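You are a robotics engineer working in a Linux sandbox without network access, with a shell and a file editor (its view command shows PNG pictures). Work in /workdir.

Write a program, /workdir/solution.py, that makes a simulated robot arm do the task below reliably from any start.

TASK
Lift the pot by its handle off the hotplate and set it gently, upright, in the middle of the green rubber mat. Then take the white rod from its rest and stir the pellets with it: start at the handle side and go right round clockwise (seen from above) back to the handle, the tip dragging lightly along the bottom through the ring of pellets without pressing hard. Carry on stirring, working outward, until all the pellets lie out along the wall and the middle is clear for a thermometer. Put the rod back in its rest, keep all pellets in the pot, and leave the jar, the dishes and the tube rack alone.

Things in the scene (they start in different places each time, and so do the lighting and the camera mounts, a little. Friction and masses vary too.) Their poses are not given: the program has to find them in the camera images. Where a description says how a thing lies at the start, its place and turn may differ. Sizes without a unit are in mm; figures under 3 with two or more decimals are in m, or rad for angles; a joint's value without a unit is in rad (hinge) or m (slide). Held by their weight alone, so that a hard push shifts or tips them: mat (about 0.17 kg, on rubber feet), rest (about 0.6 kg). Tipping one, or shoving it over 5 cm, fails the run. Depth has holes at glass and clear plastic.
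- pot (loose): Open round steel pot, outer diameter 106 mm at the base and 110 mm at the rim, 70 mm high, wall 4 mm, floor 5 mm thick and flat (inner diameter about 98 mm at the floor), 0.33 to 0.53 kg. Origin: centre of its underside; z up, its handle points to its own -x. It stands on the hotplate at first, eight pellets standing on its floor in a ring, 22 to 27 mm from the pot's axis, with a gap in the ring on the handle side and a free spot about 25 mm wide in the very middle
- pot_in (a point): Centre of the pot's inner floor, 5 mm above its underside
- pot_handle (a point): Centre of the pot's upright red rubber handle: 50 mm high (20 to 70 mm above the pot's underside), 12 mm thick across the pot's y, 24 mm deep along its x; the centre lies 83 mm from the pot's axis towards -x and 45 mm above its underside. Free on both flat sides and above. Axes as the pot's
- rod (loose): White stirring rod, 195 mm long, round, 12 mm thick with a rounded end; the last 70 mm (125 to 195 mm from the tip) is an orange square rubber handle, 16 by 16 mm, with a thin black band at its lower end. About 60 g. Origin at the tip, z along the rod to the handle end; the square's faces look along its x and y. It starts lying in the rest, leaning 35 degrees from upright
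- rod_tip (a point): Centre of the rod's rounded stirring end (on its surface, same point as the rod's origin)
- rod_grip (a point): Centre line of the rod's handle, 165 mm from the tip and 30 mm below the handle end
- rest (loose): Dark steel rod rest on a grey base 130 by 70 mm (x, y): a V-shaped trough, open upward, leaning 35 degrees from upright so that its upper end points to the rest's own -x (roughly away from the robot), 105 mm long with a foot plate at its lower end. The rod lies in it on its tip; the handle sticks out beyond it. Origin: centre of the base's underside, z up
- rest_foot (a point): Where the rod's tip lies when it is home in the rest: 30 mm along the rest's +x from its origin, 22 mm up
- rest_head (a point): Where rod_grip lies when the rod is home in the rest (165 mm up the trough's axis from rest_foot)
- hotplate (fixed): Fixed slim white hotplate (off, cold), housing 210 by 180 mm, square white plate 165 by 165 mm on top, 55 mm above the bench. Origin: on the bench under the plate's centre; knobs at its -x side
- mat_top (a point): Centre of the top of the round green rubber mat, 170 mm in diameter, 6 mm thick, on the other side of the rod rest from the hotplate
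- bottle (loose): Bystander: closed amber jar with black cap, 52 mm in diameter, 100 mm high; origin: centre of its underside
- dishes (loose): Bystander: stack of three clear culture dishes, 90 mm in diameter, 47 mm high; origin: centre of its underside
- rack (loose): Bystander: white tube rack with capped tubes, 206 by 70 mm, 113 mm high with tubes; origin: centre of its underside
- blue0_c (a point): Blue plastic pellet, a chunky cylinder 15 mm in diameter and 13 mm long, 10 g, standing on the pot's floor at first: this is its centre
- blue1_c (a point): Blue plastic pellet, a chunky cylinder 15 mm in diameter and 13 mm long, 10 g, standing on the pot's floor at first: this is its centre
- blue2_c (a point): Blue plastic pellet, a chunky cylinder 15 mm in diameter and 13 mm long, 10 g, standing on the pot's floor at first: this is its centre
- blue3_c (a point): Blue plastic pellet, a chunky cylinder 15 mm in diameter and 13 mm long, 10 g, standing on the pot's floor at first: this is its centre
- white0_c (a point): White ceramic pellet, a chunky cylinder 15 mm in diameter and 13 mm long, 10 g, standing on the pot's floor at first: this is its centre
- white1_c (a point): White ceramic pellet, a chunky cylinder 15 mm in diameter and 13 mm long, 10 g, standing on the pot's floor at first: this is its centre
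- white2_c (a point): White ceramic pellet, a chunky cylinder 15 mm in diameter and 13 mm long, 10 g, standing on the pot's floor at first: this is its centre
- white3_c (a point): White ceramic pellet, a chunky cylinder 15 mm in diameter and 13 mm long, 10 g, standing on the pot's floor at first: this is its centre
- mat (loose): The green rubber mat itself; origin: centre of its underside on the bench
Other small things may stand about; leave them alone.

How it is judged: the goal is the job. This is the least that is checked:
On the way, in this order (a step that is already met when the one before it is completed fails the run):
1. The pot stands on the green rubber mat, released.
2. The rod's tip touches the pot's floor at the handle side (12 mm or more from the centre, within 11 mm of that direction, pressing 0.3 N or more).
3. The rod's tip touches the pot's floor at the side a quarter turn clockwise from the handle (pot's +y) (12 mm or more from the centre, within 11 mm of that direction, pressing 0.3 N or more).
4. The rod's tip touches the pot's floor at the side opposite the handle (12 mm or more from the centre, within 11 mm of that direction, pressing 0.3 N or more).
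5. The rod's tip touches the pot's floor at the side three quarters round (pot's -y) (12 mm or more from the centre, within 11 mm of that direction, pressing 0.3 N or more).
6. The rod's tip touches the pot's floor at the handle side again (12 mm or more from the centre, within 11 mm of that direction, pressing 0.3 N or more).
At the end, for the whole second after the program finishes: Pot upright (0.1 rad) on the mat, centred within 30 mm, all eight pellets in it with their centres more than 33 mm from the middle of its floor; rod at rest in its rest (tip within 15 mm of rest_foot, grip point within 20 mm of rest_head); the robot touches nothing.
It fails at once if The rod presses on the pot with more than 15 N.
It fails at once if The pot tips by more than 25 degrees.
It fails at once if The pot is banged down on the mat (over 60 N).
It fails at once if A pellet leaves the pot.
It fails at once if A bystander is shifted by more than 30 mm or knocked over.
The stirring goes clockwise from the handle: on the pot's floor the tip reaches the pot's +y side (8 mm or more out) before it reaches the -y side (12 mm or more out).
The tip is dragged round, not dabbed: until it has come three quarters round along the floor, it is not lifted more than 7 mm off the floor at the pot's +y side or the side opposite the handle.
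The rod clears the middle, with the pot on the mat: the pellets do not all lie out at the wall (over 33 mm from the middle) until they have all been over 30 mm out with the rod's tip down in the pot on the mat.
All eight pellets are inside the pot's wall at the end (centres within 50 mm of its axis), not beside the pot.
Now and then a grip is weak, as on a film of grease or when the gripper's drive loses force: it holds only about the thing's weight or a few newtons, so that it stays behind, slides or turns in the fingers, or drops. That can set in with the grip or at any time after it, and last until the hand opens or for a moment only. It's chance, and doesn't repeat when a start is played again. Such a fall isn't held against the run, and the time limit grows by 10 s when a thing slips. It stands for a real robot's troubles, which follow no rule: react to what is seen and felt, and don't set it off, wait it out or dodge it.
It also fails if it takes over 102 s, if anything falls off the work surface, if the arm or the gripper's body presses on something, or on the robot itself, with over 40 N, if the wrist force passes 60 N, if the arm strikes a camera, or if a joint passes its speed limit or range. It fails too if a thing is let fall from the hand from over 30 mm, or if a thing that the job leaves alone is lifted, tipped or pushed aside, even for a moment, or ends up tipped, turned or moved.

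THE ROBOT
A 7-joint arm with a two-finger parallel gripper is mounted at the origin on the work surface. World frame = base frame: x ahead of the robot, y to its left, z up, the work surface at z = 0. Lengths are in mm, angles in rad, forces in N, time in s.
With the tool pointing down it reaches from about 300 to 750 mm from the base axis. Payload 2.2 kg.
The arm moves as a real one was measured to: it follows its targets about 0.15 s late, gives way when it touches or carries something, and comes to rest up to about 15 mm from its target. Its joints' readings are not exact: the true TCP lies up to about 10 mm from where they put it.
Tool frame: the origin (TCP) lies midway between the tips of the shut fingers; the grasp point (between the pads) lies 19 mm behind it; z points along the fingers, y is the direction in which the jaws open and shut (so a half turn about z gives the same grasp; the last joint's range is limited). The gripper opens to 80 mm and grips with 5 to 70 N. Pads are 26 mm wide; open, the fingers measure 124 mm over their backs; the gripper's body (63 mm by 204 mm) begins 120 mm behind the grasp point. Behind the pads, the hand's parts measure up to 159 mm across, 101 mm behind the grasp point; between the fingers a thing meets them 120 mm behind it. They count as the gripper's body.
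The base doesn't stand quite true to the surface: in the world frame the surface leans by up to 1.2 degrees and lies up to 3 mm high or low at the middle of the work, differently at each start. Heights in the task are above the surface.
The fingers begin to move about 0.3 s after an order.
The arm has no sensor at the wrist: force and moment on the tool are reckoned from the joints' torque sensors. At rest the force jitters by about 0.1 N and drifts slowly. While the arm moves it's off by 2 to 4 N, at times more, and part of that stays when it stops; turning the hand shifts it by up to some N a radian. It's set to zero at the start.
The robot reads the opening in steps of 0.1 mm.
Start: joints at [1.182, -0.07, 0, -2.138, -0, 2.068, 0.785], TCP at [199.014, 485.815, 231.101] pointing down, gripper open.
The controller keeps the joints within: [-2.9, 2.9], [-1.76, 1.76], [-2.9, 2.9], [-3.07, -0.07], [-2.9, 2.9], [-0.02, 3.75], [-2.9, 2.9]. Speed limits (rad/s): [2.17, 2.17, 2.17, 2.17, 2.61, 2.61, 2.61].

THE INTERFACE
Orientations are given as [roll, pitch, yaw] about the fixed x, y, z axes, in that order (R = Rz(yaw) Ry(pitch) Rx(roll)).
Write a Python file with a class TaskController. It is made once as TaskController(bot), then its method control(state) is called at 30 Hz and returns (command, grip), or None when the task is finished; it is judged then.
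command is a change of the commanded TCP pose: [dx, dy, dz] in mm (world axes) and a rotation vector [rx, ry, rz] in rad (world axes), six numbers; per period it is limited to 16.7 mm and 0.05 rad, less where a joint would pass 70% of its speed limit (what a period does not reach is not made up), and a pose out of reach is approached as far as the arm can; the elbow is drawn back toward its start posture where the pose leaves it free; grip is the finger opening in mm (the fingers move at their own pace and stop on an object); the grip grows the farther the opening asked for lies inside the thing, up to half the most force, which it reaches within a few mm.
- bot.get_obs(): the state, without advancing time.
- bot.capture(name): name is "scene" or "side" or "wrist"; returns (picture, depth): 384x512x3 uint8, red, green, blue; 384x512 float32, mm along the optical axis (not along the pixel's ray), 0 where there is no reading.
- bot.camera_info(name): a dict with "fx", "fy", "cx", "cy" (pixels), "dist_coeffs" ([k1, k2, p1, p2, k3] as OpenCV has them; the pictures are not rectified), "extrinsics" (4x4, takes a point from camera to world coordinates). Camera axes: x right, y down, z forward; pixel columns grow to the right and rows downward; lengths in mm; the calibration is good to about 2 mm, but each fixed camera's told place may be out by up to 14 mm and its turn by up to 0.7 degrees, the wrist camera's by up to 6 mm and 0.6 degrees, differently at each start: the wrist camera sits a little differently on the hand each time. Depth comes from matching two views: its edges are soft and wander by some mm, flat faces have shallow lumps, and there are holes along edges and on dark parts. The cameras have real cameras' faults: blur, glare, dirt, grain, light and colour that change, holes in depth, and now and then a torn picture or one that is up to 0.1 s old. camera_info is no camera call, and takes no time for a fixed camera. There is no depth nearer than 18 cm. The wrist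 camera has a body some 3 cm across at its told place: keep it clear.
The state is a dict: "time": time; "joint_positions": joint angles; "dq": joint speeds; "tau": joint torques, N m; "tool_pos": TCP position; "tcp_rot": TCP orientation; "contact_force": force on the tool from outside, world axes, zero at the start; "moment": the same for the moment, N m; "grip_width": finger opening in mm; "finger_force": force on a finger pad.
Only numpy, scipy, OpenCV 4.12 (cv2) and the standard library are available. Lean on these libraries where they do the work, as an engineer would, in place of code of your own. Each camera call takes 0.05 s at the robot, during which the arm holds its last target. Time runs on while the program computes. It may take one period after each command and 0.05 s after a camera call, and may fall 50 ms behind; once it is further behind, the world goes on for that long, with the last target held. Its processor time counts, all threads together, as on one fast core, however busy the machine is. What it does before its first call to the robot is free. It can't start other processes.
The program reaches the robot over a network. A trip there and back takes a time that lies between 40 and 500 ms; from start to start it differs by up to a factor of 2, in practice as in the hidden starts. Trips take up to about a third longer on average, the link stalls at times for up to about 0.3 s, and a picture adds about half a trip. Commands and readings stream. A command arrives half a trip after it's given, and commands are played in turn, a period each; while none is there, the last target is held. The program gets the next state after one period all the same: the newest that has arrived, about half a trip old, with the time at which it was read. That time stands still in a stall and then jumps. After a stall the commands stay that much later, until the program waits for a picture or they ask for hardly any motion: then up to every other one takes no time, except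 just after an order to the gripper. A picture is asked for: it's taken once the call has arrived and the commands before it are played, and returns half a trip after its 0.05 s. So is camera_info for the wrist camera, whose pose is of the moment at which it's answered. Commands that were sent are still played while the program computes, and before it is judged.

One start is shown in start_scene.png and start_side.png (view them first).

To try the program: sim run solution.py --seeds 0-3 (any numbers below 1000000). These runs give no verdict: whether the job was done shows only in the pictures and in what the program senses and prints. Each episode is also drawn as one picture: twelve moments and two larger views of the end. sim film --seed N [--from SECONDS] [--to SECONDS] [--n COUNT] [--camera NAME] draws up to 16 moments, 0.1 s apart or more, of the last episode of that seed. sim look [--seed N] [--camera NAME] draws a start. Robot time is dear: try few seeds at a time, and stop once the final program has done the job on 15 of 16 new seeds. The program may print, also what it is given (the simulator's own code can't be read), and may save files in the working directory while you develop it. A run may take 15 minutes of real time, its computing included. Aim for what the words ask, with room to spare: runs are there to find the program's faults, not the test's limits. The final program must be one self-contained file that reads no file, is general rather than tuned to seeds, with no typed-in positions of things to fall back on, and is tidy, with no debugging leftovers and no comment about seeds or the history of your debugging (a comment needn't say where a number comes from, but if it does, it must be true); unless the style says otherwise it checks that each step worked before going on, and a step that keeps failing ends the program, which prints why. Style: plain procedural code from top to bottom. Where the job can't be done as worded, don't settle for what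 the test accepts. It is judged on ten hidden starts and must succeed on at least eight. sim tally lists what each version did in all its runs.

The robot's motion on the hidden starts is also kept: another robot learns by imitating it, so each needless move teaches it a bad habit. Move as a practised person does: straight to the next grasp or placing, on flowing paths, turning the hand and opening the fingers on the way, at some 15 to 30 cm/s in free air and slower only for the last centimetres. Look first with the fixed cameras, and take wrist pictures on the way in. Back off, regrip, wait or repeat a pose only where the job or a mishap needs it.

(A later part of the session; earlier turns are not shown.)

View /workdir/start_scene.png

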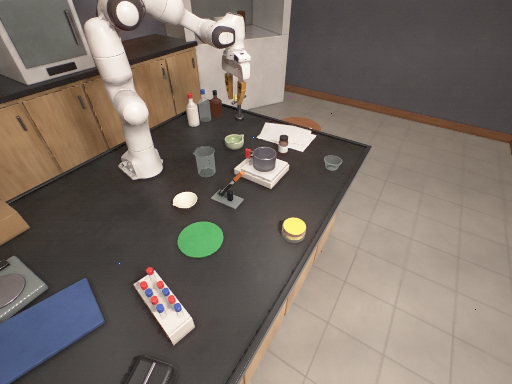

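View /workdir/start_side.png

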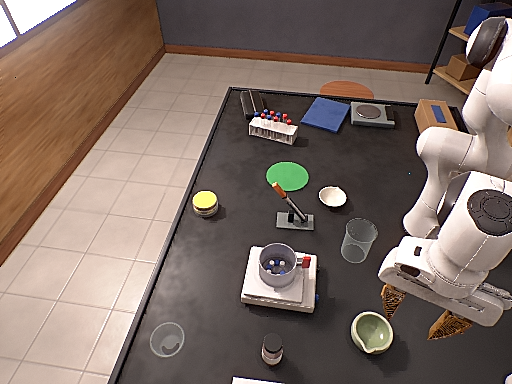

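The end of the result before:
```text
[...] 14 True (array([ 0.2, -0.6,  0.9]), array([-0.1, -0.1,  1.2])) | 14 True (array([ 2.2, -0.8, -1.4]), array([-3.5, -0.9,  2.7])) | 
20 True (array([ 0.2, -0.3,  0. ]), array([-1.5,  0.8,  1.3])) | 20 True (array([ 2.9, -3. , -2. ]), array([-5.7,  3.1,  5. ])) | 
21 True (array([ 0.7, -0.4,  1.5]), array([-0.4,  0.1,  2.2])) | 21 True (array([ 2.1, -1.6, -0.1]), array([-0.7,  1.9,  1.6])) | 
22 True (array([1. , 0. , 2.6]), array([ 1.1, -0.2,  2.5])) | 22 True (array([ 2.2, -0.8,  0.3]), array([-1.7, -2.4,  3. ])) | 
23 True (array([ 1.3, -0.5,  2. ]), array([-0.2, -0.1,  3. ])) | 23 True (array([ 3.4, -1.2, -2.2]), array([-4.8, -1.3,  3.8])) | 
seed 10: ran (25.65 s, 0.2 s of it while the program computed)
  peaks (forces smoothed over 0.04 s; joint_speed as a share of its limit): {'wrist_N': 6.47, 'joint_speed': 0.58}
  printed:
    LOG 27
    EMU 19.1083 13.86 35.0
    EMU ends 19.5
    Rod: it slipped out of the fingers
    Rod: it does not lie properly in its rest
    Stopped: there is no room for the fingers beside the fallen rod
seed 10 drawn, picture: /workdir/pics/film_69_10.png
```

```bash
cd /workdir && cat solution.py
```

View /workdir/pics/film_69_10.png

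```text
"""Move the pot onto the mat, stir its pellets out to the wall and put the rod back.

Lengths are in mm, angles in rad, forces in N. Every action is a generator that yields
one command per control period; job() at the bottom runs them in order.
"""
from collections import deque
from types import SimpleNamespace

import cv2
import numpy as np
from scipy.interpolate import BSpline
from scipy.ndimage import uniform_filter1d
from scipy.optimize import brute, least_squares
from scipy.spatial.transform import Rotation

DT = 1 / 30
UP = np.array([0.0, 0.0, 1.0])
LEVEL = np.eye(3)[:2]
TRIES = 4

# Sizes of the things.
PLATE_TOP, MAT_TOP, MAT_RADIUS = 55, 6, 85
POT_HEIGHT, POT_FLOOR, POT_RIM, HANDLE_OUT, POT_WEIGHT = 70, 5, 51.8, 83, 5
ROD_LEAN, ROD_GRIP, ROD_RADIUS, FOOT_HEIGHT = np.radians(35), 165, 6, 22
POT_HANDLE, ROD_HANDLE, PELLET_RADIUS = 12, 16, 7.5

# The hand. The pot is held with the fingertips POT_GRASP above its underside.
GRASP_POINT = np.array([0.0, 0.0, -19.0])
OPENING, POT_GRASP = 44, 20

# Stirring. The lists give the radius of the tip's circle at the start of each lap and at the end.
ENTRY = 19  # where the tip is set down, toward the handle
FIRST_LAPS = [17.5, 17.5, 27, 27]
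OUTER_LAPS = [20, 27.5, 27.5]  # for pellets left short of the wall
SWEEP_LAPS = [1, 9, 18, 27, 27]  # for pellets that have strayed into the middle
FIRST_PRESS, LATER_PRESS = 2.8, 2.0
CLEAR = 34.5  # how far out every pellet must be seen

# The arm: links as (a, d, twist in degrees), and a spring-and-friction model (SI units)
# that fits its recorded tracking.
LINKS = [(0, 333, 0), (0, 0, -90), (0, 316, 90), (82.5, 0, 90),
         (-82.5, 384, -90), (0, 0, 90), (88, 0, 90)]
FLANGE, TOOL, WRIST_REACH = 107, 205.3, 706
JOINT_STIFFNESS = np.diag([40.0, 30, 50, 25, 35, 25, 10])
FLANGE_STIFFNESS = np.diag([750.0, 750, 750, 14, 14, 14])
JOINT_FRICTION = np.array([0.35, 1.05, 0.2, 0.85, 0.55, 0.7, 0.35])
TURNAROUND = np.array([2, 4, 2, 4, 10, 10, 10]) * 1e-3  # joint travel over which friction reverses
ELBOW_RETURN = 0.02  # how fast the controller draws the third joint back, per period
SAG = 2 * UP
SI = np.array([1e-3, 1e-3, 1e-3, 1, 1, 1])

# Grid over the bench, for searching from above.
CELL, CORNER, GRID = 4, np.array([250, -600]), (170, 300)


class Failure(Exception):
    """A step keeps failing: the program ends."""


class Mishap(Exception):
    """Something went wrong that another try may mend."""


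# ------------------------------------------------------------------ geometry

def unit(vector):
    return vector / np.linalg.norm(vector)


def heading(angle):
    return np.array([np.cos(angle), np.sin(angle), 0.0])


def bearing(vector):
    return np.arctan2(vector[1], vector[0])


def apart(points, centre):
    """Distance as seen from above."""
    return np.linalg.norm(points[..., :2] - centre[:2], axis=-1)


def hand(yaw, tilt=0.0):
    """Hand pointing down, camera toward yaw; a positive tilt leans the wrist that way too."""
    return Rotation.from_euler("xyz", [np.pi, tilt, yaw])


def leaning(yaw):
    """Direction of a rod that lies in the rest."""
    return heading(yaw) * np.sin(ROD_LEAN) + UP * np.cos(ROD_LEAN)


def bend_of(tip):
    """Angle between the fingers and a held rod whose tip is at this point of the tool frame."""
    return np.arctan2(-tip[0], tip[2] - GRASP_POINT[2])


def reachable(pos, rot, spare=0):
    """Whether the wrist stays within the stretched arm's reach of the shoulder."""
    along = rot.apply(UP)
    last_joint = pos - along * (FLANGE + TOOL) - LINKS[0][1] * UP
    outward = unit(last_joint - along * (last_joint @ along))
    return np.linalg.norm(last_joint - LINKS[6][0] * outward) < WRIST_REACH - spare


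def jacobians(joints):
    """Jacobians of the flange and of the TCP, in SI units."""
    frame, axes, origins = np.eye(4), [], []
    for (a, d, twist), angle in zip(LINKS, joints):
        c, s = np.cos(angle), np.sin(angle)
        ct, st = np.cos(np.radians(twist)), np.sin(np.radians(twist))
        frame = frame @ [[c, -s, 0, a], [s * ct, c * ct, -st, -d * st],
                         [s * st, c * st, ct, d * ct], [0, 0, 0, 1]]
        axes.append(frame[:3, 2])
        origins.append(frame[:3, 3])
    axes, origins = np.array(axes), np.array(origins)
    return [np.c_[np.cross(axes, origins[-1] + axes[-1] * out - origins), axes].T * SI[:, None]
            for out in (FLANGE, FLANGE + TOOL)]


# ------------------------------------------------------------------ pictures

def make_camera(info):
    matrix = np.array([[info["fx"], 0, info["cx"]], [0, info["fy"], info["cy"]], [0, 0, 1.0]])
    distortion = np.array(info["dist_coeffs"], float)
    pixels = np.mgrid[0:512, 0:384].T.reshape(-1, 1, 2).astype(np.float32)
    rays = cv2.undistortPoints(pixels, matrix, distortion).reshape(384, 512, 2)
    return SimpleNamespace(matrix=matrix, distortion=distortion, pose=np.array(info["extrinsics"], float),
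                           rays=np.dstack([rays, np.ones((384, 512))]))


def project(camera, pose, points):
    local = (points.reshape(-1, 3) - pose[:3, 3]) @ pose[:3, :3]
    pixels, _ = cv2.projectPoints(local, np.zeros(3), np.zeros(3), camera.matrix, camera.distortion)
    return pixels.reshape(-1, 2)


def smooth(picture):
    return cv2.GaussianBlur(picture.astype(np.float32), (0, 0), 0.7) + 6


def sample(image, pixels):
    return cv2.remap(image, pixels[None].astype(np.float32), None, cv2.INTER_LINEAR)[0]


def make_view(camera, pose, picture, depth):
    """The points over the bench, with their heights above it and their tints relative to its grey."""
    picture = smooth(picture)
    points = camera.rays @ pose[:3, :3].T * depth[..., None] + pose[:3, 3]
    x, y, z = points.transpose(2, 0, 1)
    inside = (depth > 0) & (x > 280) & (np.hypot(x, y) < 850) & (abs(y) < 560) & (z > -60) & (z < 300)
    points, colours = points[inside], picture[inside]
    rows = np.c_[points[:, :2], np.ones(len(points))]
    plane = np.zeros(3)
    for band in (35, 18, 8, 4, 2.5):
        bench = np.flatnonzero(abs(rows @ plane - points[:, 2]) < band)[::7]
        if len(bench) < 50:
            return None
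        plane = np.linalg.lstsq(rows[bench], points[bench, 2], rcond=None)[0]
    colours /= np.median(colours[bench], axis=0)
    return SimpleNamespace(camera=camera, pose=pose, picture=picture, points=points, plane=plane,
                           up=unit(np.r_[-plane[:2], 1]), height=points[:, 2] - rows @ plane,
                           tint=colours / colours.sum(1, keepdims=True))


def on_bench(view, point, height=0):
    return np.r_[point[:2], view.plane @ [point[0], point[1], 1] + height]


def in_tool(view):
    """The points of a wrist view in the tool frame."""
    to_tool = view.camera.mount @ np.linalg.inv(view.pose)
    return view.points @ to_tool[:3, :3].T + to_tool[:3, 3]


def cover(points, inner, outer):
    """For each cell of the grid, the share of a ring around it that the points cover."""
    cells = np.round((points[:, :2] - CORNER) / CELL).astype(int).clip(0, np.array(GRID) - 1)
    grid = np.zeros(GRID, np.float32)
    grid[cells[:, 0], cells[:, 1]] = 1
    grid = cv2.morphologyEx(grid, cv2.MORPH_CLOSE, np.ones((3, 3)))
    n = outer // CELL + 1
    radius = np.hypot(*np.mgrid[-n:n + 1, -n:n + 1]) * CELL
    ring = ((radius >= inner) & (radius <= outer)).astype(np.float32)
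    return cv2.filter2D(grid, -1, ring / ring.sum(), borderType=cv2.BORDER_CONSTANT)


def peak(scores):
    return np.r_[CORNER + CELL * np.array(np.unravel_index(scores.argmax(), GRID)), 0.0], scores.max()


def is_orange(view):
    red, green, blue = view.tint.T
    return (red - blue > 0.08) & (red - green > 0.02)


def brightest(view, points):
    """The lighter of the points: the white shaft rather than the dark trough."""
    light = sample(view.picture, project(view.camera, view.pose, points)).min(1)
    return points[light >= np.percentile(light, [10, 90]).mean()]


def mount_error(camera, picture, opening):
    """Sideways error of the wrist camera's told place, from where the fingers' outlines appear."""
    picture = smooth(picture)
    outline = np.array([[13, 14, -32], [12.5, 1, 0], [12.5, 0, 0], [-12.5, 0, 0], [-12.5, 0, -30]])
    edges, normals = [], []
    for side in (1, -1):
        corners = project(camera, camera.mount, (outline + [0, opening / 2, 0]) * [1, side, 1])
        for a, b in corners[[[0, 1], [2, 3], [3, 4]]]:
            edges.append(np.linspace(a, b, 14)[1:-1])
            normals.append(np.tile(unit(b - a)[::-1] * [1.2, -1.2], (12, 1)))
    edges, normals = np.vstack(edges), np.vstack(normals)

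    def contrast(shift):
        step = sample(picture, edges + shift + normals) - sample(picture, edges + shift - normals)
        return np.sqrt(np.linalg.norm(step, axis=1)).mean()

    shift = brute(lambda s: -contrast(s), (slice(-15, 16, 1), slice(-15, 16, 1)))
    distance = -camera.mount[:3, 3] @ camera.mount[:3, 2]
    return camera.mount[:3, :2] @ (-shift / np.diag(camera.matrix)[:2] * distance)


def find_mat(view):
    """Rough centre of the green disc."""
    red, green, blue = view.tint.T
    mat = view.points[(green - np.maximum(red, blue) > 0.04) & (abs(view.height) < 18)]
    centre, score = peak(cover(mat, 0, MAT_RADIUS) - cover(mat, MAT_RADIUS + 3, MAT_RADIUS + 15))
    return SimpleNamespace(at=centre + MAT_TOP * UP, yaw=None, score=score) if score > 0.3 else None


def refine_mat(view, guess):
    """Centre of the mat's top, from whatever part of its edge shows."""
    red, green, blue = view.picture.transpose(2, 0, 1)
    greenness = (green - np.maximum(red, blue)) / (red + green + blue)
    spokes = np.array([heading(angle) for angle in np.radians(np.arange(0, 360, 4))])
    spokes[:, 2] = spokes[:, :2] @ view.plane[:2]
    rings = np.vstack([spokes * (MAT_RADIUS - 2.5), spokes * (MAT_RADIUS + 2.5)])

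    def edge(centre):
        pixels = project(view.camera, view.pose, on_bench(view, centre, MAT_TOP) + rings)
        shown = ((pixels > 0) & (pixels < [511, 383])).all(1).reshape(2, -1).all(0)
        inside, outside = sample(greenness, pixels).reshape(2, -1)
        return (np.tanh((inside - outside).clip(0) / 0.08) * shown).mean()

    centre = brute(lambda c: -edge(c), [slice(x - 44, x + 45, 4) for x in guess[:2]])
    return on_bench(view, centre if edge(centre) > 0.08 else guess, MAT_TOP)


def fit_rim(view, base, guess):
    """Centre of the underside of a pot standing at the height base, from what shows of its rim."""
    height = view.height - base
    rim = view.points[(height > 56) & (height < 85) & (abs(apart(view.points, guess) - POT_RIM) < 11)]
    if len(rim) < 20:
        return None
    centre = least_squares(lambda c: apart(rim, c) - POT_RIM, guess[:2], loss="soft_l1").x
    return on_bench(view, centre, base + POT_HEIGHT) - POT_HEIGHT * view.up


def find_pot(view, base, near=None):
    """An upright pot standing at the height base: centre of its underside and its turn."""
    points, height = view.points, view.height - base
    wanted = slice(None) if near is None else apart(points, near) < 160
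    points, height, tint = points[wanted], height[wanted], view.tint[wanted]
    top = points[(height > 45) & (height < 85)]
    centre, score = peak(cover(top, 44, 60) - cover(top, 0, 34) - cover(top, 66, 90))
    centre = fit_rim(view, base, centre) if score > 0.3 else None
    if centre is None:
        return None
    handle = (abs(apart(points, centre) - HANDLE_OUT) < 16) & (height > 35) & (height < 85)
    if handle.sum() < 3:
        return SimpleNamespace(at=centre, yaw=None, base=base, score=score)
    turns = np.exp(1j * bearing((centre + POT_HEIGHT * view.up - points[handle]).T))
    redness = 0.02 + (tint[handle, 0] - tint[handle, 1:].max(1)).clip(0)
    together = (np.exp(1j * np.radians(np.arange(0, 360, 3)))[:, None] / turns).real > np.cos(0.2)
    best = together[(together @ redness).argmax()]
    return SimpleNamespace(at=centre, yaw=np.angle(redness[best] @ turns[best]), base=base, score=score)


def find_held_pot(view):
    """Centre of the held pot's underside in the tool frame, and how far its far side droops."""
    points = in_tool(view)
    x, _, z = points[(apart(points, np.array([HANDLE_OUT - 5, 0])) < 30) & (points[:, 2] > -10)
                     & (view.height > 10)].T
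    if len(x) < 200:
        return None
    rows = np.c_[x - HANDLE_OUT, np.ones(len(x))]
    floor = np.full(len(x), True)
    for _ in range(6):  # pellets stand proud of the floor: keep to the lower points
        slope, depth = np.linalg.lstsq(rows[floor], z[floor], rcond=None)[0]
        floor = z > rows @ [slope, depth] - 1.5
    centre = HANDLE_OUT * np.cos(np.arctan(slope)) - (POT_GRASP - GRASP_POINT[2]) * np.sin(np.arctan(slope))
    underside = np.array([centre, 0, depth + POT_FLOOR + slope * (centre - HANDLE_OUT)])
    return SimpleNamespace(at=underside, droop=np.arctan(slope))


def find_rod(view):
    """Rough place of the handle of a rod that lies in the rest, and the way it leans."""
    orange = view.points[is_orange(view) & (view.height > 132) & (view.height < 200)]
    centre, score = peak(cover(orange, 0, 25))
    handle = orange[apart(orange, centre) < 40]
    if len(handle) < 6:
        return None
    middle = handle.mean(0)
    around = view.points[(view.height > 55) & (apart(view.points, middle) < 100)] - middle
    around = around[::1 + len(around) // 500]
    yaws = np.radians(np.arange(-180, 180, 2))
    votes = [np.exp(-np.sum(np.cross(around, leaning(yaw)) ** 2, axis=1) / 200).sum() for yaw in yaws]
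    return SimpleNamespace(at=middle, yaw=yaws[np.argmax(votes)], score=score)


def find_home(view):
    """From a close view of the rod in its rest: its grip point, its tip and the way it leans."""
    rod = find_rod(view)
    if rod is None:
        return None
    offsets = view.points - rod.at
    along = offsets @ leaning(rod.yaw)
    across = np.linalg.norm(np.cross(offsets, leaning(rod.yaw)), axis=1)
    face = view.points[is_orange(view) & (across < 22) & (abs(view.height - 155) < 18)]
    shaft = view.points[(along < -55) & (along > -145) & (across < 16)]
    if len(face) < 40 or len(shaft) < 40:
        return None
    face, shaft = face.mean(0), brightest(view, shaft).mean(0)
    if abs(np.arccos(unit(face - shaft) @ view.up) - ROD_LEAN) > 0.15:
        return None
    side = unit(np.cross(view.up, face - shaft))
    axis = Rotation.from_rotvec(side * ROD_LEAN).apply(view.up)
    inner = face - 7.5 * np.cross(axis, side)
    grip_z = on_bench(view, face, FOOT_HEIGHT + ROD_GRIP * np.cos(ROD_LEAN))[2]
    grip = inner + axis * (grip_z - inner[2]) / axis[2]
    return SimpleNamespace(at=grip, foot=grip - ROD_GRIP * axis, axis=axis, yaw=bearing(side) - np.pi / 2,
                           side=side, up=view.up)


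def find_loose_rod(view):
    """The rod in any pose: its grip point and, if the shaft shows too, its direction from the tip."""
    red, green, blue = view.tint.T
    orange = view.points[(red - green > 0.4 * (green - blue)) & (green - blue > 0.04) & (view.height < 195)]
< truncated lines 340-715 >
...st, and look."""
    over = rest.at - 75 * heading(rest.yaw) + 72 * UP
    yield from glide(arm, via + [(over, hand(rest.yaw, 0.05))])
    yield from settle(arm)
    return look(bot, arm, finder)


def rod_grasp(home):
    """The hand's orientation at the rod in its rest: as nearly along its axis as the arm reaches."""
    for bend in np.radians(np.arange(8, 36)):
        rot = rod_pose(home, ROD_LEAN, bend)
        if reachable(home.at - rot.apply(GRASP_POINT), rot, spare=17):
            break
    return rot


def take_rod(arm, home):
    """Grasp the rod in its rest; return its tip in the tool frame."""
    rot = rod_grasp(home)
    before = home.at - 32 * heading(home.yaw) + 38 * UP
    yield from glide(arm, [(before, rot), (home.at, rot)], 200, soft=True, point=GRASP_POINT)
    yield from close(arm, ROD_HANDLE)
    pos, rot = measured(arm)
    return rot.inv().apply(home.foot - pos) * [1, 0, 1]


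def over_rest(home, lean, bend):
    """Poses of the tip on the way out of the trough. The rod is stood up about its tip, so that
    it takes the same course even if it is free to swing between the fingers."""
    back = -heading(home.yaw)
    return [(home.foot + 14 * UP, rod_pose(home, 0.75 * lean, bend)),
            (home.foot + 2 * back + 35 * UP, rod_pose(home, 0.3 * lean, bend)),
            (home.foot + 4 * back + 110 * UP, rod_pose(home, 0.15 * lean, bend))]


def sight_pot(bot, arm, pot, tip, via):
    """Hold the rod over the pot's near rim and measure the pot's floor; return the view and the tip."""
    over = pot.floor - 45 * heading(pot.yaw) + (POT_HEIGHT + 25) * UP
    yield from glide(arm, via + [(over, hand(pot.yaw, -bend_of(tip)))], point=tip)
    yield from settle(arm)
    view, seen = look(bot, arm, lambda view: find_pot(view, MAT_TOP, pot.floor))
    if seen is None:
        raise Failure("the pot does not stand upright on the mat")
    pot.floor, pot.mat = seen.at + POT_FLOOR * view.up, refine_mat(view, pot.mat)
    if apart(pot.floor, pot.mat) > 30:
        raise Failure("the pot stands off the middle of the mat")
    seen_tip = find_tip(view, tip, pot.floor)
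    return view, tip if seen_tip is None else seen_tip


def sight_floor(bot, arm, pot, tip):
    """With the tip resting on the floor, measure pot and rod in one picture; return the tip.

    The hand's readings are too far off for the view from above the rim to hold down here.
    """
    view, centre = look(bot, arm, lambda view: fit_rim(view, MAT_TOP, pot.floor))
    if centre is None:
        raise Failure("the pot does not show around the rod")
    pot.floor = np.r_[centre[:2], pot.floor[2]]
    seen = find_tip(view, tip, pot.floor)
    tip = tip if seen is None else seen
    return tip + unit(tip - GRASP_POINT) * (where(arm, tip)[2] - pot.floor[2])


def touch_floor(arm, pot, tip):
    """Lower the tip into the gap in the ring of pellets until it rests on the floor."""
    entry, rot = pot.floor - ENTRY * heading(pot.yaw), hand(pot.yaw, -bend_of(tip))
    arm.free_force = force(arm)
    for command in glide(arm, [(entry + up * UP, rot) for up in (95, 60, 11)], 170, 12, soft=True, point=tip):
        yield command
        if force(arm)[2] - arm.free_force[2] > 5 and where(arm, tip)[2] < entry[2] + 45:
            break
    else:  # a rod that slides in the fingers meets the floor unfelt; the stirring then shows it
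        yield from feel(arm, tip, -UP, 12, 24 if firm(arm) else 14, 2.1, LEVEL)
    # A few mm are put down to the camera, the remainder to the rod's place in the fingers.
    pot.floor = pot.floor + np.clip(where(arm, tip)[2] - entry[2], -2, 5) * UP
    arm.pos = np.r_[arm.pos[:2], measured(arm)[0][2]]
    arm.load, arm.load_point = -FIRST_PRESS * UP, tip
    yield from hold(arm, 0.13)


def circle(arm, centre, yaw, tip, radii):
    """Drag the tip clockwise from the handle side, one lap from each radius to the next.

    The hand follows the floor with a steady light press. If it sinks, the rod is sliding up
    between the fingers: then the circling stops and the result is False.
    """
    rot, laps = arm.rot, 2 * np.pi * np.arange(len(radii))
    late = arm.pos + rot.apply(tip) - (centre - radii[0] * heading(yaw))  # start offset, faded out
    turned = rate = widen = sunk = 0.0
    felt, arm.load_point = FIRST_PRESS, tip
    while turned < laps[-1]:
        rate = min(rate + 0.15, 2.2, 0.5 + 4 * (laps[-1] - turned))
        turned += rate * DT
        late *= 0.85
        offset = where(arm, tip) - centre
        sunk += 0.06 * (min(offset[2], 1.5) - sunk)
        if sunk < -3.5 or not firm(arm):
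            return False

        # The reading is from earlier in the lap: compare its radius with the one wanted there.
        behind = (turned - (yaw + np.pi - bearing(offset)) + 1) % (2 * np.pi) - 1
        error = np.clip(np.interp(turned - behind, laps, radii) - np.hypot(*offset[:2]), -5, 5)
        if np.hypot(*offset[:2]) > 10 and turned > 0.7:
            arm.trim += 1.3 * DT * error * heading(bearing(offset))
            widen = np.clip(widen + 0.4 * DT * error, -3, 3)

        wanted = np.interp(turned, [laps[1] + 1, laps[1] + 3], [FIRST_PRESS, LATER_PRESS])
        felt += 0.04 * (force(arm)[2] - arm.free_force[2] - felt)
        press = wanted + np.clip(wanted - felt, -0.4 * wanted, 1.5)
        arm.load = wanted * 0.35 * heading(yaw - turned + np.pi / 2) - press * UP
        spoke = -(np.interp(turned, laps, radii) + widen) * heading(yaw - turned)
        yield step(arm, centre + spoke + late + sunk * UP - rot.apply(tip), rot)
    return True


def regrip(bot, arm, pot, tip):
    """Stand the rod upright on the pot's floor, and loosen and retake it there; return the tip."""
    # Drawing the hand to the handle side swings a loose rod's tip into the camera's view.
    arm.load, arm.pace = -UP, 0.0
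    entry = pot.floor - ENTRY * heading(pot.yaw)
    entry[2] = where(arm, tip)[2]
    yield from glide(arm, [(entry, arm.rot)], 60, point=tip, trim=False)
    yield from settle(arm, trim=False)
    tip = sight_floor(bot, arm, pot, tip)
    yield from glide(arm, [(where(arm, tip), hand(pot.yaw, -bend_of(tip)))], 80, point=tip, trim=False)
    yield from settle(arm, trim=False)
    arm.grip = ROD_HANDLE + 8
    yield from hold(arm, 0.13)  # too brief for the rod to topple
    arm.grip = 0
    yield from hold(arm, 0.75)
    return tip


def stir(bot, arm, pot, tip, radii, bias):
    """One round of stirring, from above the pot to the tip lying at the handle side; return the tip."""
    yield from touch_floor(arm, pot, tip)
    for _ in range(TRIES):
        tip = sight_floor(bot, arm, pot, tip)
        start = pot.floor + bias - radii[0] * heading(pot.yaw)
        if apart(where(arm, tip), start) > 8:
            yield from glide(arm, [(start, hand(pot.yaw, -bend_of(tip)))], 50, point=tip, trim=False)
        if (yield from circle(arm, pot.floor + bias, pot.yaw, tip, radii)):
            arm.load, arm.pace = np.zeros(3), 0.0
            return tip
        print("Rod: it slides in the fingers")
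        tip = yield from regrip(bot, arm, pot, tip)
    raise Failure("the rod keeps sliding in the fingers")


def clear_middle(bot, arm, pot, home, tip):
    """Bring the rod to the pot and stir until all pellets are seen at the wall; return the tip."""
    _, tip = yield from sight_pot(bot, arm, pot, tip, over_rest(home, ROD_LEAN, bend_of(tip)))
    radii, bias = FIRST_LAPS, np.zeros(3)
    for _ in range(TRIES):
        tip = yield from stir(bot, arm, pot, tip, radii, bias)
        out = pot.floor - 20 * heading(pot.yaw)
        view, tip = yield from sight_pot(bot, arm, pot, tip, [(out + up * UP, arm.rot) for up in (35, 90)])
        pellet = innermost_pellet(view, pot.floor)
        if pellet is None:
            _, pellet = look(bot, arm, lambda view: innermost_pellet(view, pot.floor))
        if pellet is None:
            raise Failure("the pellets do not show")
        distance = np.linalg.norm(pellet)
        print(f"Stirred: the nearest pellet lies {distance:.0f} mm from the middle")
        if distance > CLEAR:
            pot.cleared = True
            return tip
        if distance < 26:
            radii, bias = SWEEP_LAPS, np.zeros(3)
        else:  # the circle fell short on that side: move it that way
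            radii, bias = OUTER_LAPS, bias + unit(pellet) * min(4, 38 - distance)
    raise Failure("pellets stay in the middle of the pot")


def lay_rod(arm, home, tip, bend, via):
    """Lean the rod onto the trough's lip, slide it down until it meets the foot plate and let go.

    Its weight lies just beyond the lip: let go short of the lip or of the plate, it rocks, and
    its tip jumps the plate.
    """
    for lean in np.radians(np.arange(36, 9, -1)):
        rot = rod_pose(home, lean, bend)
        if reachable(home.foot - rot.apply(tip), rot):
            break
    near = home.foot + 7 * home.axis
    poses = via + over_rest(home, lean, bend)[::-1] + [(near, rot)]
    yield from glide(arm, poses, end_speed=12, soft=True, point=tip)
    yield from feel(arm, tip, -home.axis, 14, 24, 2.2, home.side[None])
    arm.pos = arm.pos + 2 * home.axis
    if lean < ROD_LEAN - 0.02:  # it has turned in the fingers: hold it lightly and let it pivot down
        arm.grip = ROD_HANDLE - 0.25
        yield from hold(arm, 0.4)
        grip = home.foot + home.axis * (np.linalg.norm(tip - GRASP_POINT) - 1)
        yield from glide(arm, [(grip, rod_grasp(home))], 60, soft=True, point=GRASP_POINT, trim=False)
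    yield from release(arm)


def fetch_rod(bot, arm, pot, home, rod):
    """Pick up a rod that has fallen or lies askew, and lay it in the rest."""
    def whole(rod):
        return rod is not None and rod.axis is not None

    view, target = None, pot.floor
    if not (whole(rod) and np.linalg.norm(rod.at - home.at) < 35):
        for _ in range(3):
            if rod is not None:
                target = rod.at - 60 * rod.axis if whole(rod) else rod.at
            yield from glide(arm, [(np.r_[target[:2], 260] - 50 * heading(home.yaw), hand(home.yaw))])
            yield from settle(arm)
            view, rod = look(bot, arm, find_loose_rod)
            if whole(rod) and apart(rod.at - 60 * rod.axis, target) < 45:
                break
        else:
            raise Failure("the fallen rod cannot be found")

    rod.up, rod.side = home.up, unit(np.cross(home.up, rod.axis))
    lean, yaw = np.arccos(rod.axis @ home.up), bearing(rod.axis)
    middle = rod.at - 25 * rod.axis if view else rod.at  # a fallen rod is taken near its balance point
    height = middle[2] - on_bench(view, middle)[2] if view else ROD_GRIP
    for tilt in (0.3, 0.2, 0.1):
        bend = np.clip(lean - tilt, 0.3, 1.45)
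        rot = rod_pose(rod, lean, bend)
        grasp = middle + rot.apply(UP) * min(-GRASP_POINT[2], height - 7)
        if reachable(grasp, rot):
            break
    if lean > 1.9 or not (bearing(rod.at) - 2 < yaw < 3 and reachable(grasp, rot)):
        raise Failure("the fallen rod lies where the hand cannot take it")
    if view:
        x, y, z = rot.inv().apply(view.points[view.height > 9] - grasp).T
        if np.sum((abs(x) < 18) & (abs(y) > 15) & (abs(y) < OPENING / 2 + 20) & (z < 0) & (z > -120)) > 25:
            raise Failure("there is no room for the fingers beside the fallen rod")

    above = grasp - 50 * rot.apply(UP)
    over = np.r_[above[:2], max(above[2], 220)]
    yield from glide(arm, [(over, rot), (above, rot), (grasp, rot)], 220, soft=True)
    yield from close(arm, ROD_HANDLE + 1)
    pos, rot = measured(arm)
    lying_tip = rod.at - ROD_GRIP * rod.axis
    tip, high = rot.inv().apply(lying_tip - pos) * [1, 0, 1], home.foot[2] + 125
    via = [(np.r_[lying_tip[:2], high], rot),
           (np.r_[(lying_tip + home.foot)[:2] / 2, high], rod_pose(home, 0.3, bend))]
    yield from lay_rod(arm, home, tip, bend, via if view else [])


def lies_home(rod, home):
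    return (rod is not None and rod.axis is not None and np.linalg.norm(rod.at - home.at) < 14
            and np.linalg.norm(rod.at - ROD_GRIP * rod.axis - home.foot) < 14)


def use_rod(bot, arm, pot, rest):
    """Stir and put the rod back; after each try, see where the rod lies and go on from there."""
    rise = [(arm.pos + 90 * UP, arm.rot), (np.r_[arm.pos[:2], rest.at[2] + 72], arm.rot)]
    _, home = yield from sight_rest(bot, arm, rest, rise, find_home)
    if home is None:
        raise Failure("the wrist camera does not show the rod in its rest")
    in_rest, rod = True, None
    for _ in range(TRIES + 1):
        try:
            if in_rest:
                tip = yield from take_rod(arm, home)
                tip = yield from clear_middle(bot, arm, pot, home, tip)
                yield from lay_rod(arm, home, tip, bend_of(tip), [])
            else:
                yield from fetch_rod(bot, arm, pot, home, rod)
        except Mishap as reason:
            print("Rod:", reason)
            yield from release(arm)
        away = arm.pos - 30 * heading(home.yaw) + 45 * UP
        away[2] = max(away[2], home.at[2] + 30)
        view, rod = yield from sight_rest(bot, arm, home, [(away, arm.rot)], find_loose_rod)
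        in_rest = lies_home(rod, home)
        if not in_rest:
            print("Rod: it does not lie properly in its rest")
        if in_rest and pot.cleared:
            return
        if in_rest:
            home = find_home(view) or home
    raise Failure("the rod keeps slipping")


# ------------------------------------------------------------------ the job

def survey(bot):
    """Find the pot, the mat and the rod roughly, with the fixed cameras."""
    for _ in range(TRIES):
        views = fixed_views(bot)
        things = [agree(map(finder, views))
                  for finder in (lambda view: find_pot(view, PLATE_TOP), find_mat, find_rod)]
        if all(things):
            return things
    raise Failure("the fixed cameras do not show the pot, the mat and the rod")


def job(bot, arm):
    pot, mat, rod = survey(bot)
    camera = arm.camera = make_camera(bot.camera_info("wrist"))
    camera.mount = np.linalg.inv(tool_frame(arm)) @ camera.pose
    camera.mount[:3, 3] += mount_error(camera, bot.capture("wrist")[0], arm.state["grip_width"])

    pot = yield from move_pot(bot, arm, pot, mat, rod)
    yield from use_rod(bot, arm, pot, rod)
    print(f"Done: the pot stands {apart(pot.floor, pot.mat):.0f} mm from the mat's centre, "
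          "its middle is clear and the rod is in its rest")


class TaskController:
    def __init__(self, bot):
        self.arm = make_arm(bot.get_obs())
        self.commands = job(bot, self.arm)

    def control(self, state):
        self.arm.state = state
        self.arm.forces.append(state["contact_force"])
        try:
            return next(self.commands), self.arm.grip
        except StopIteration:
            return None
        except Failure as reason:
            print("Stopped:", reason)
            return None
```

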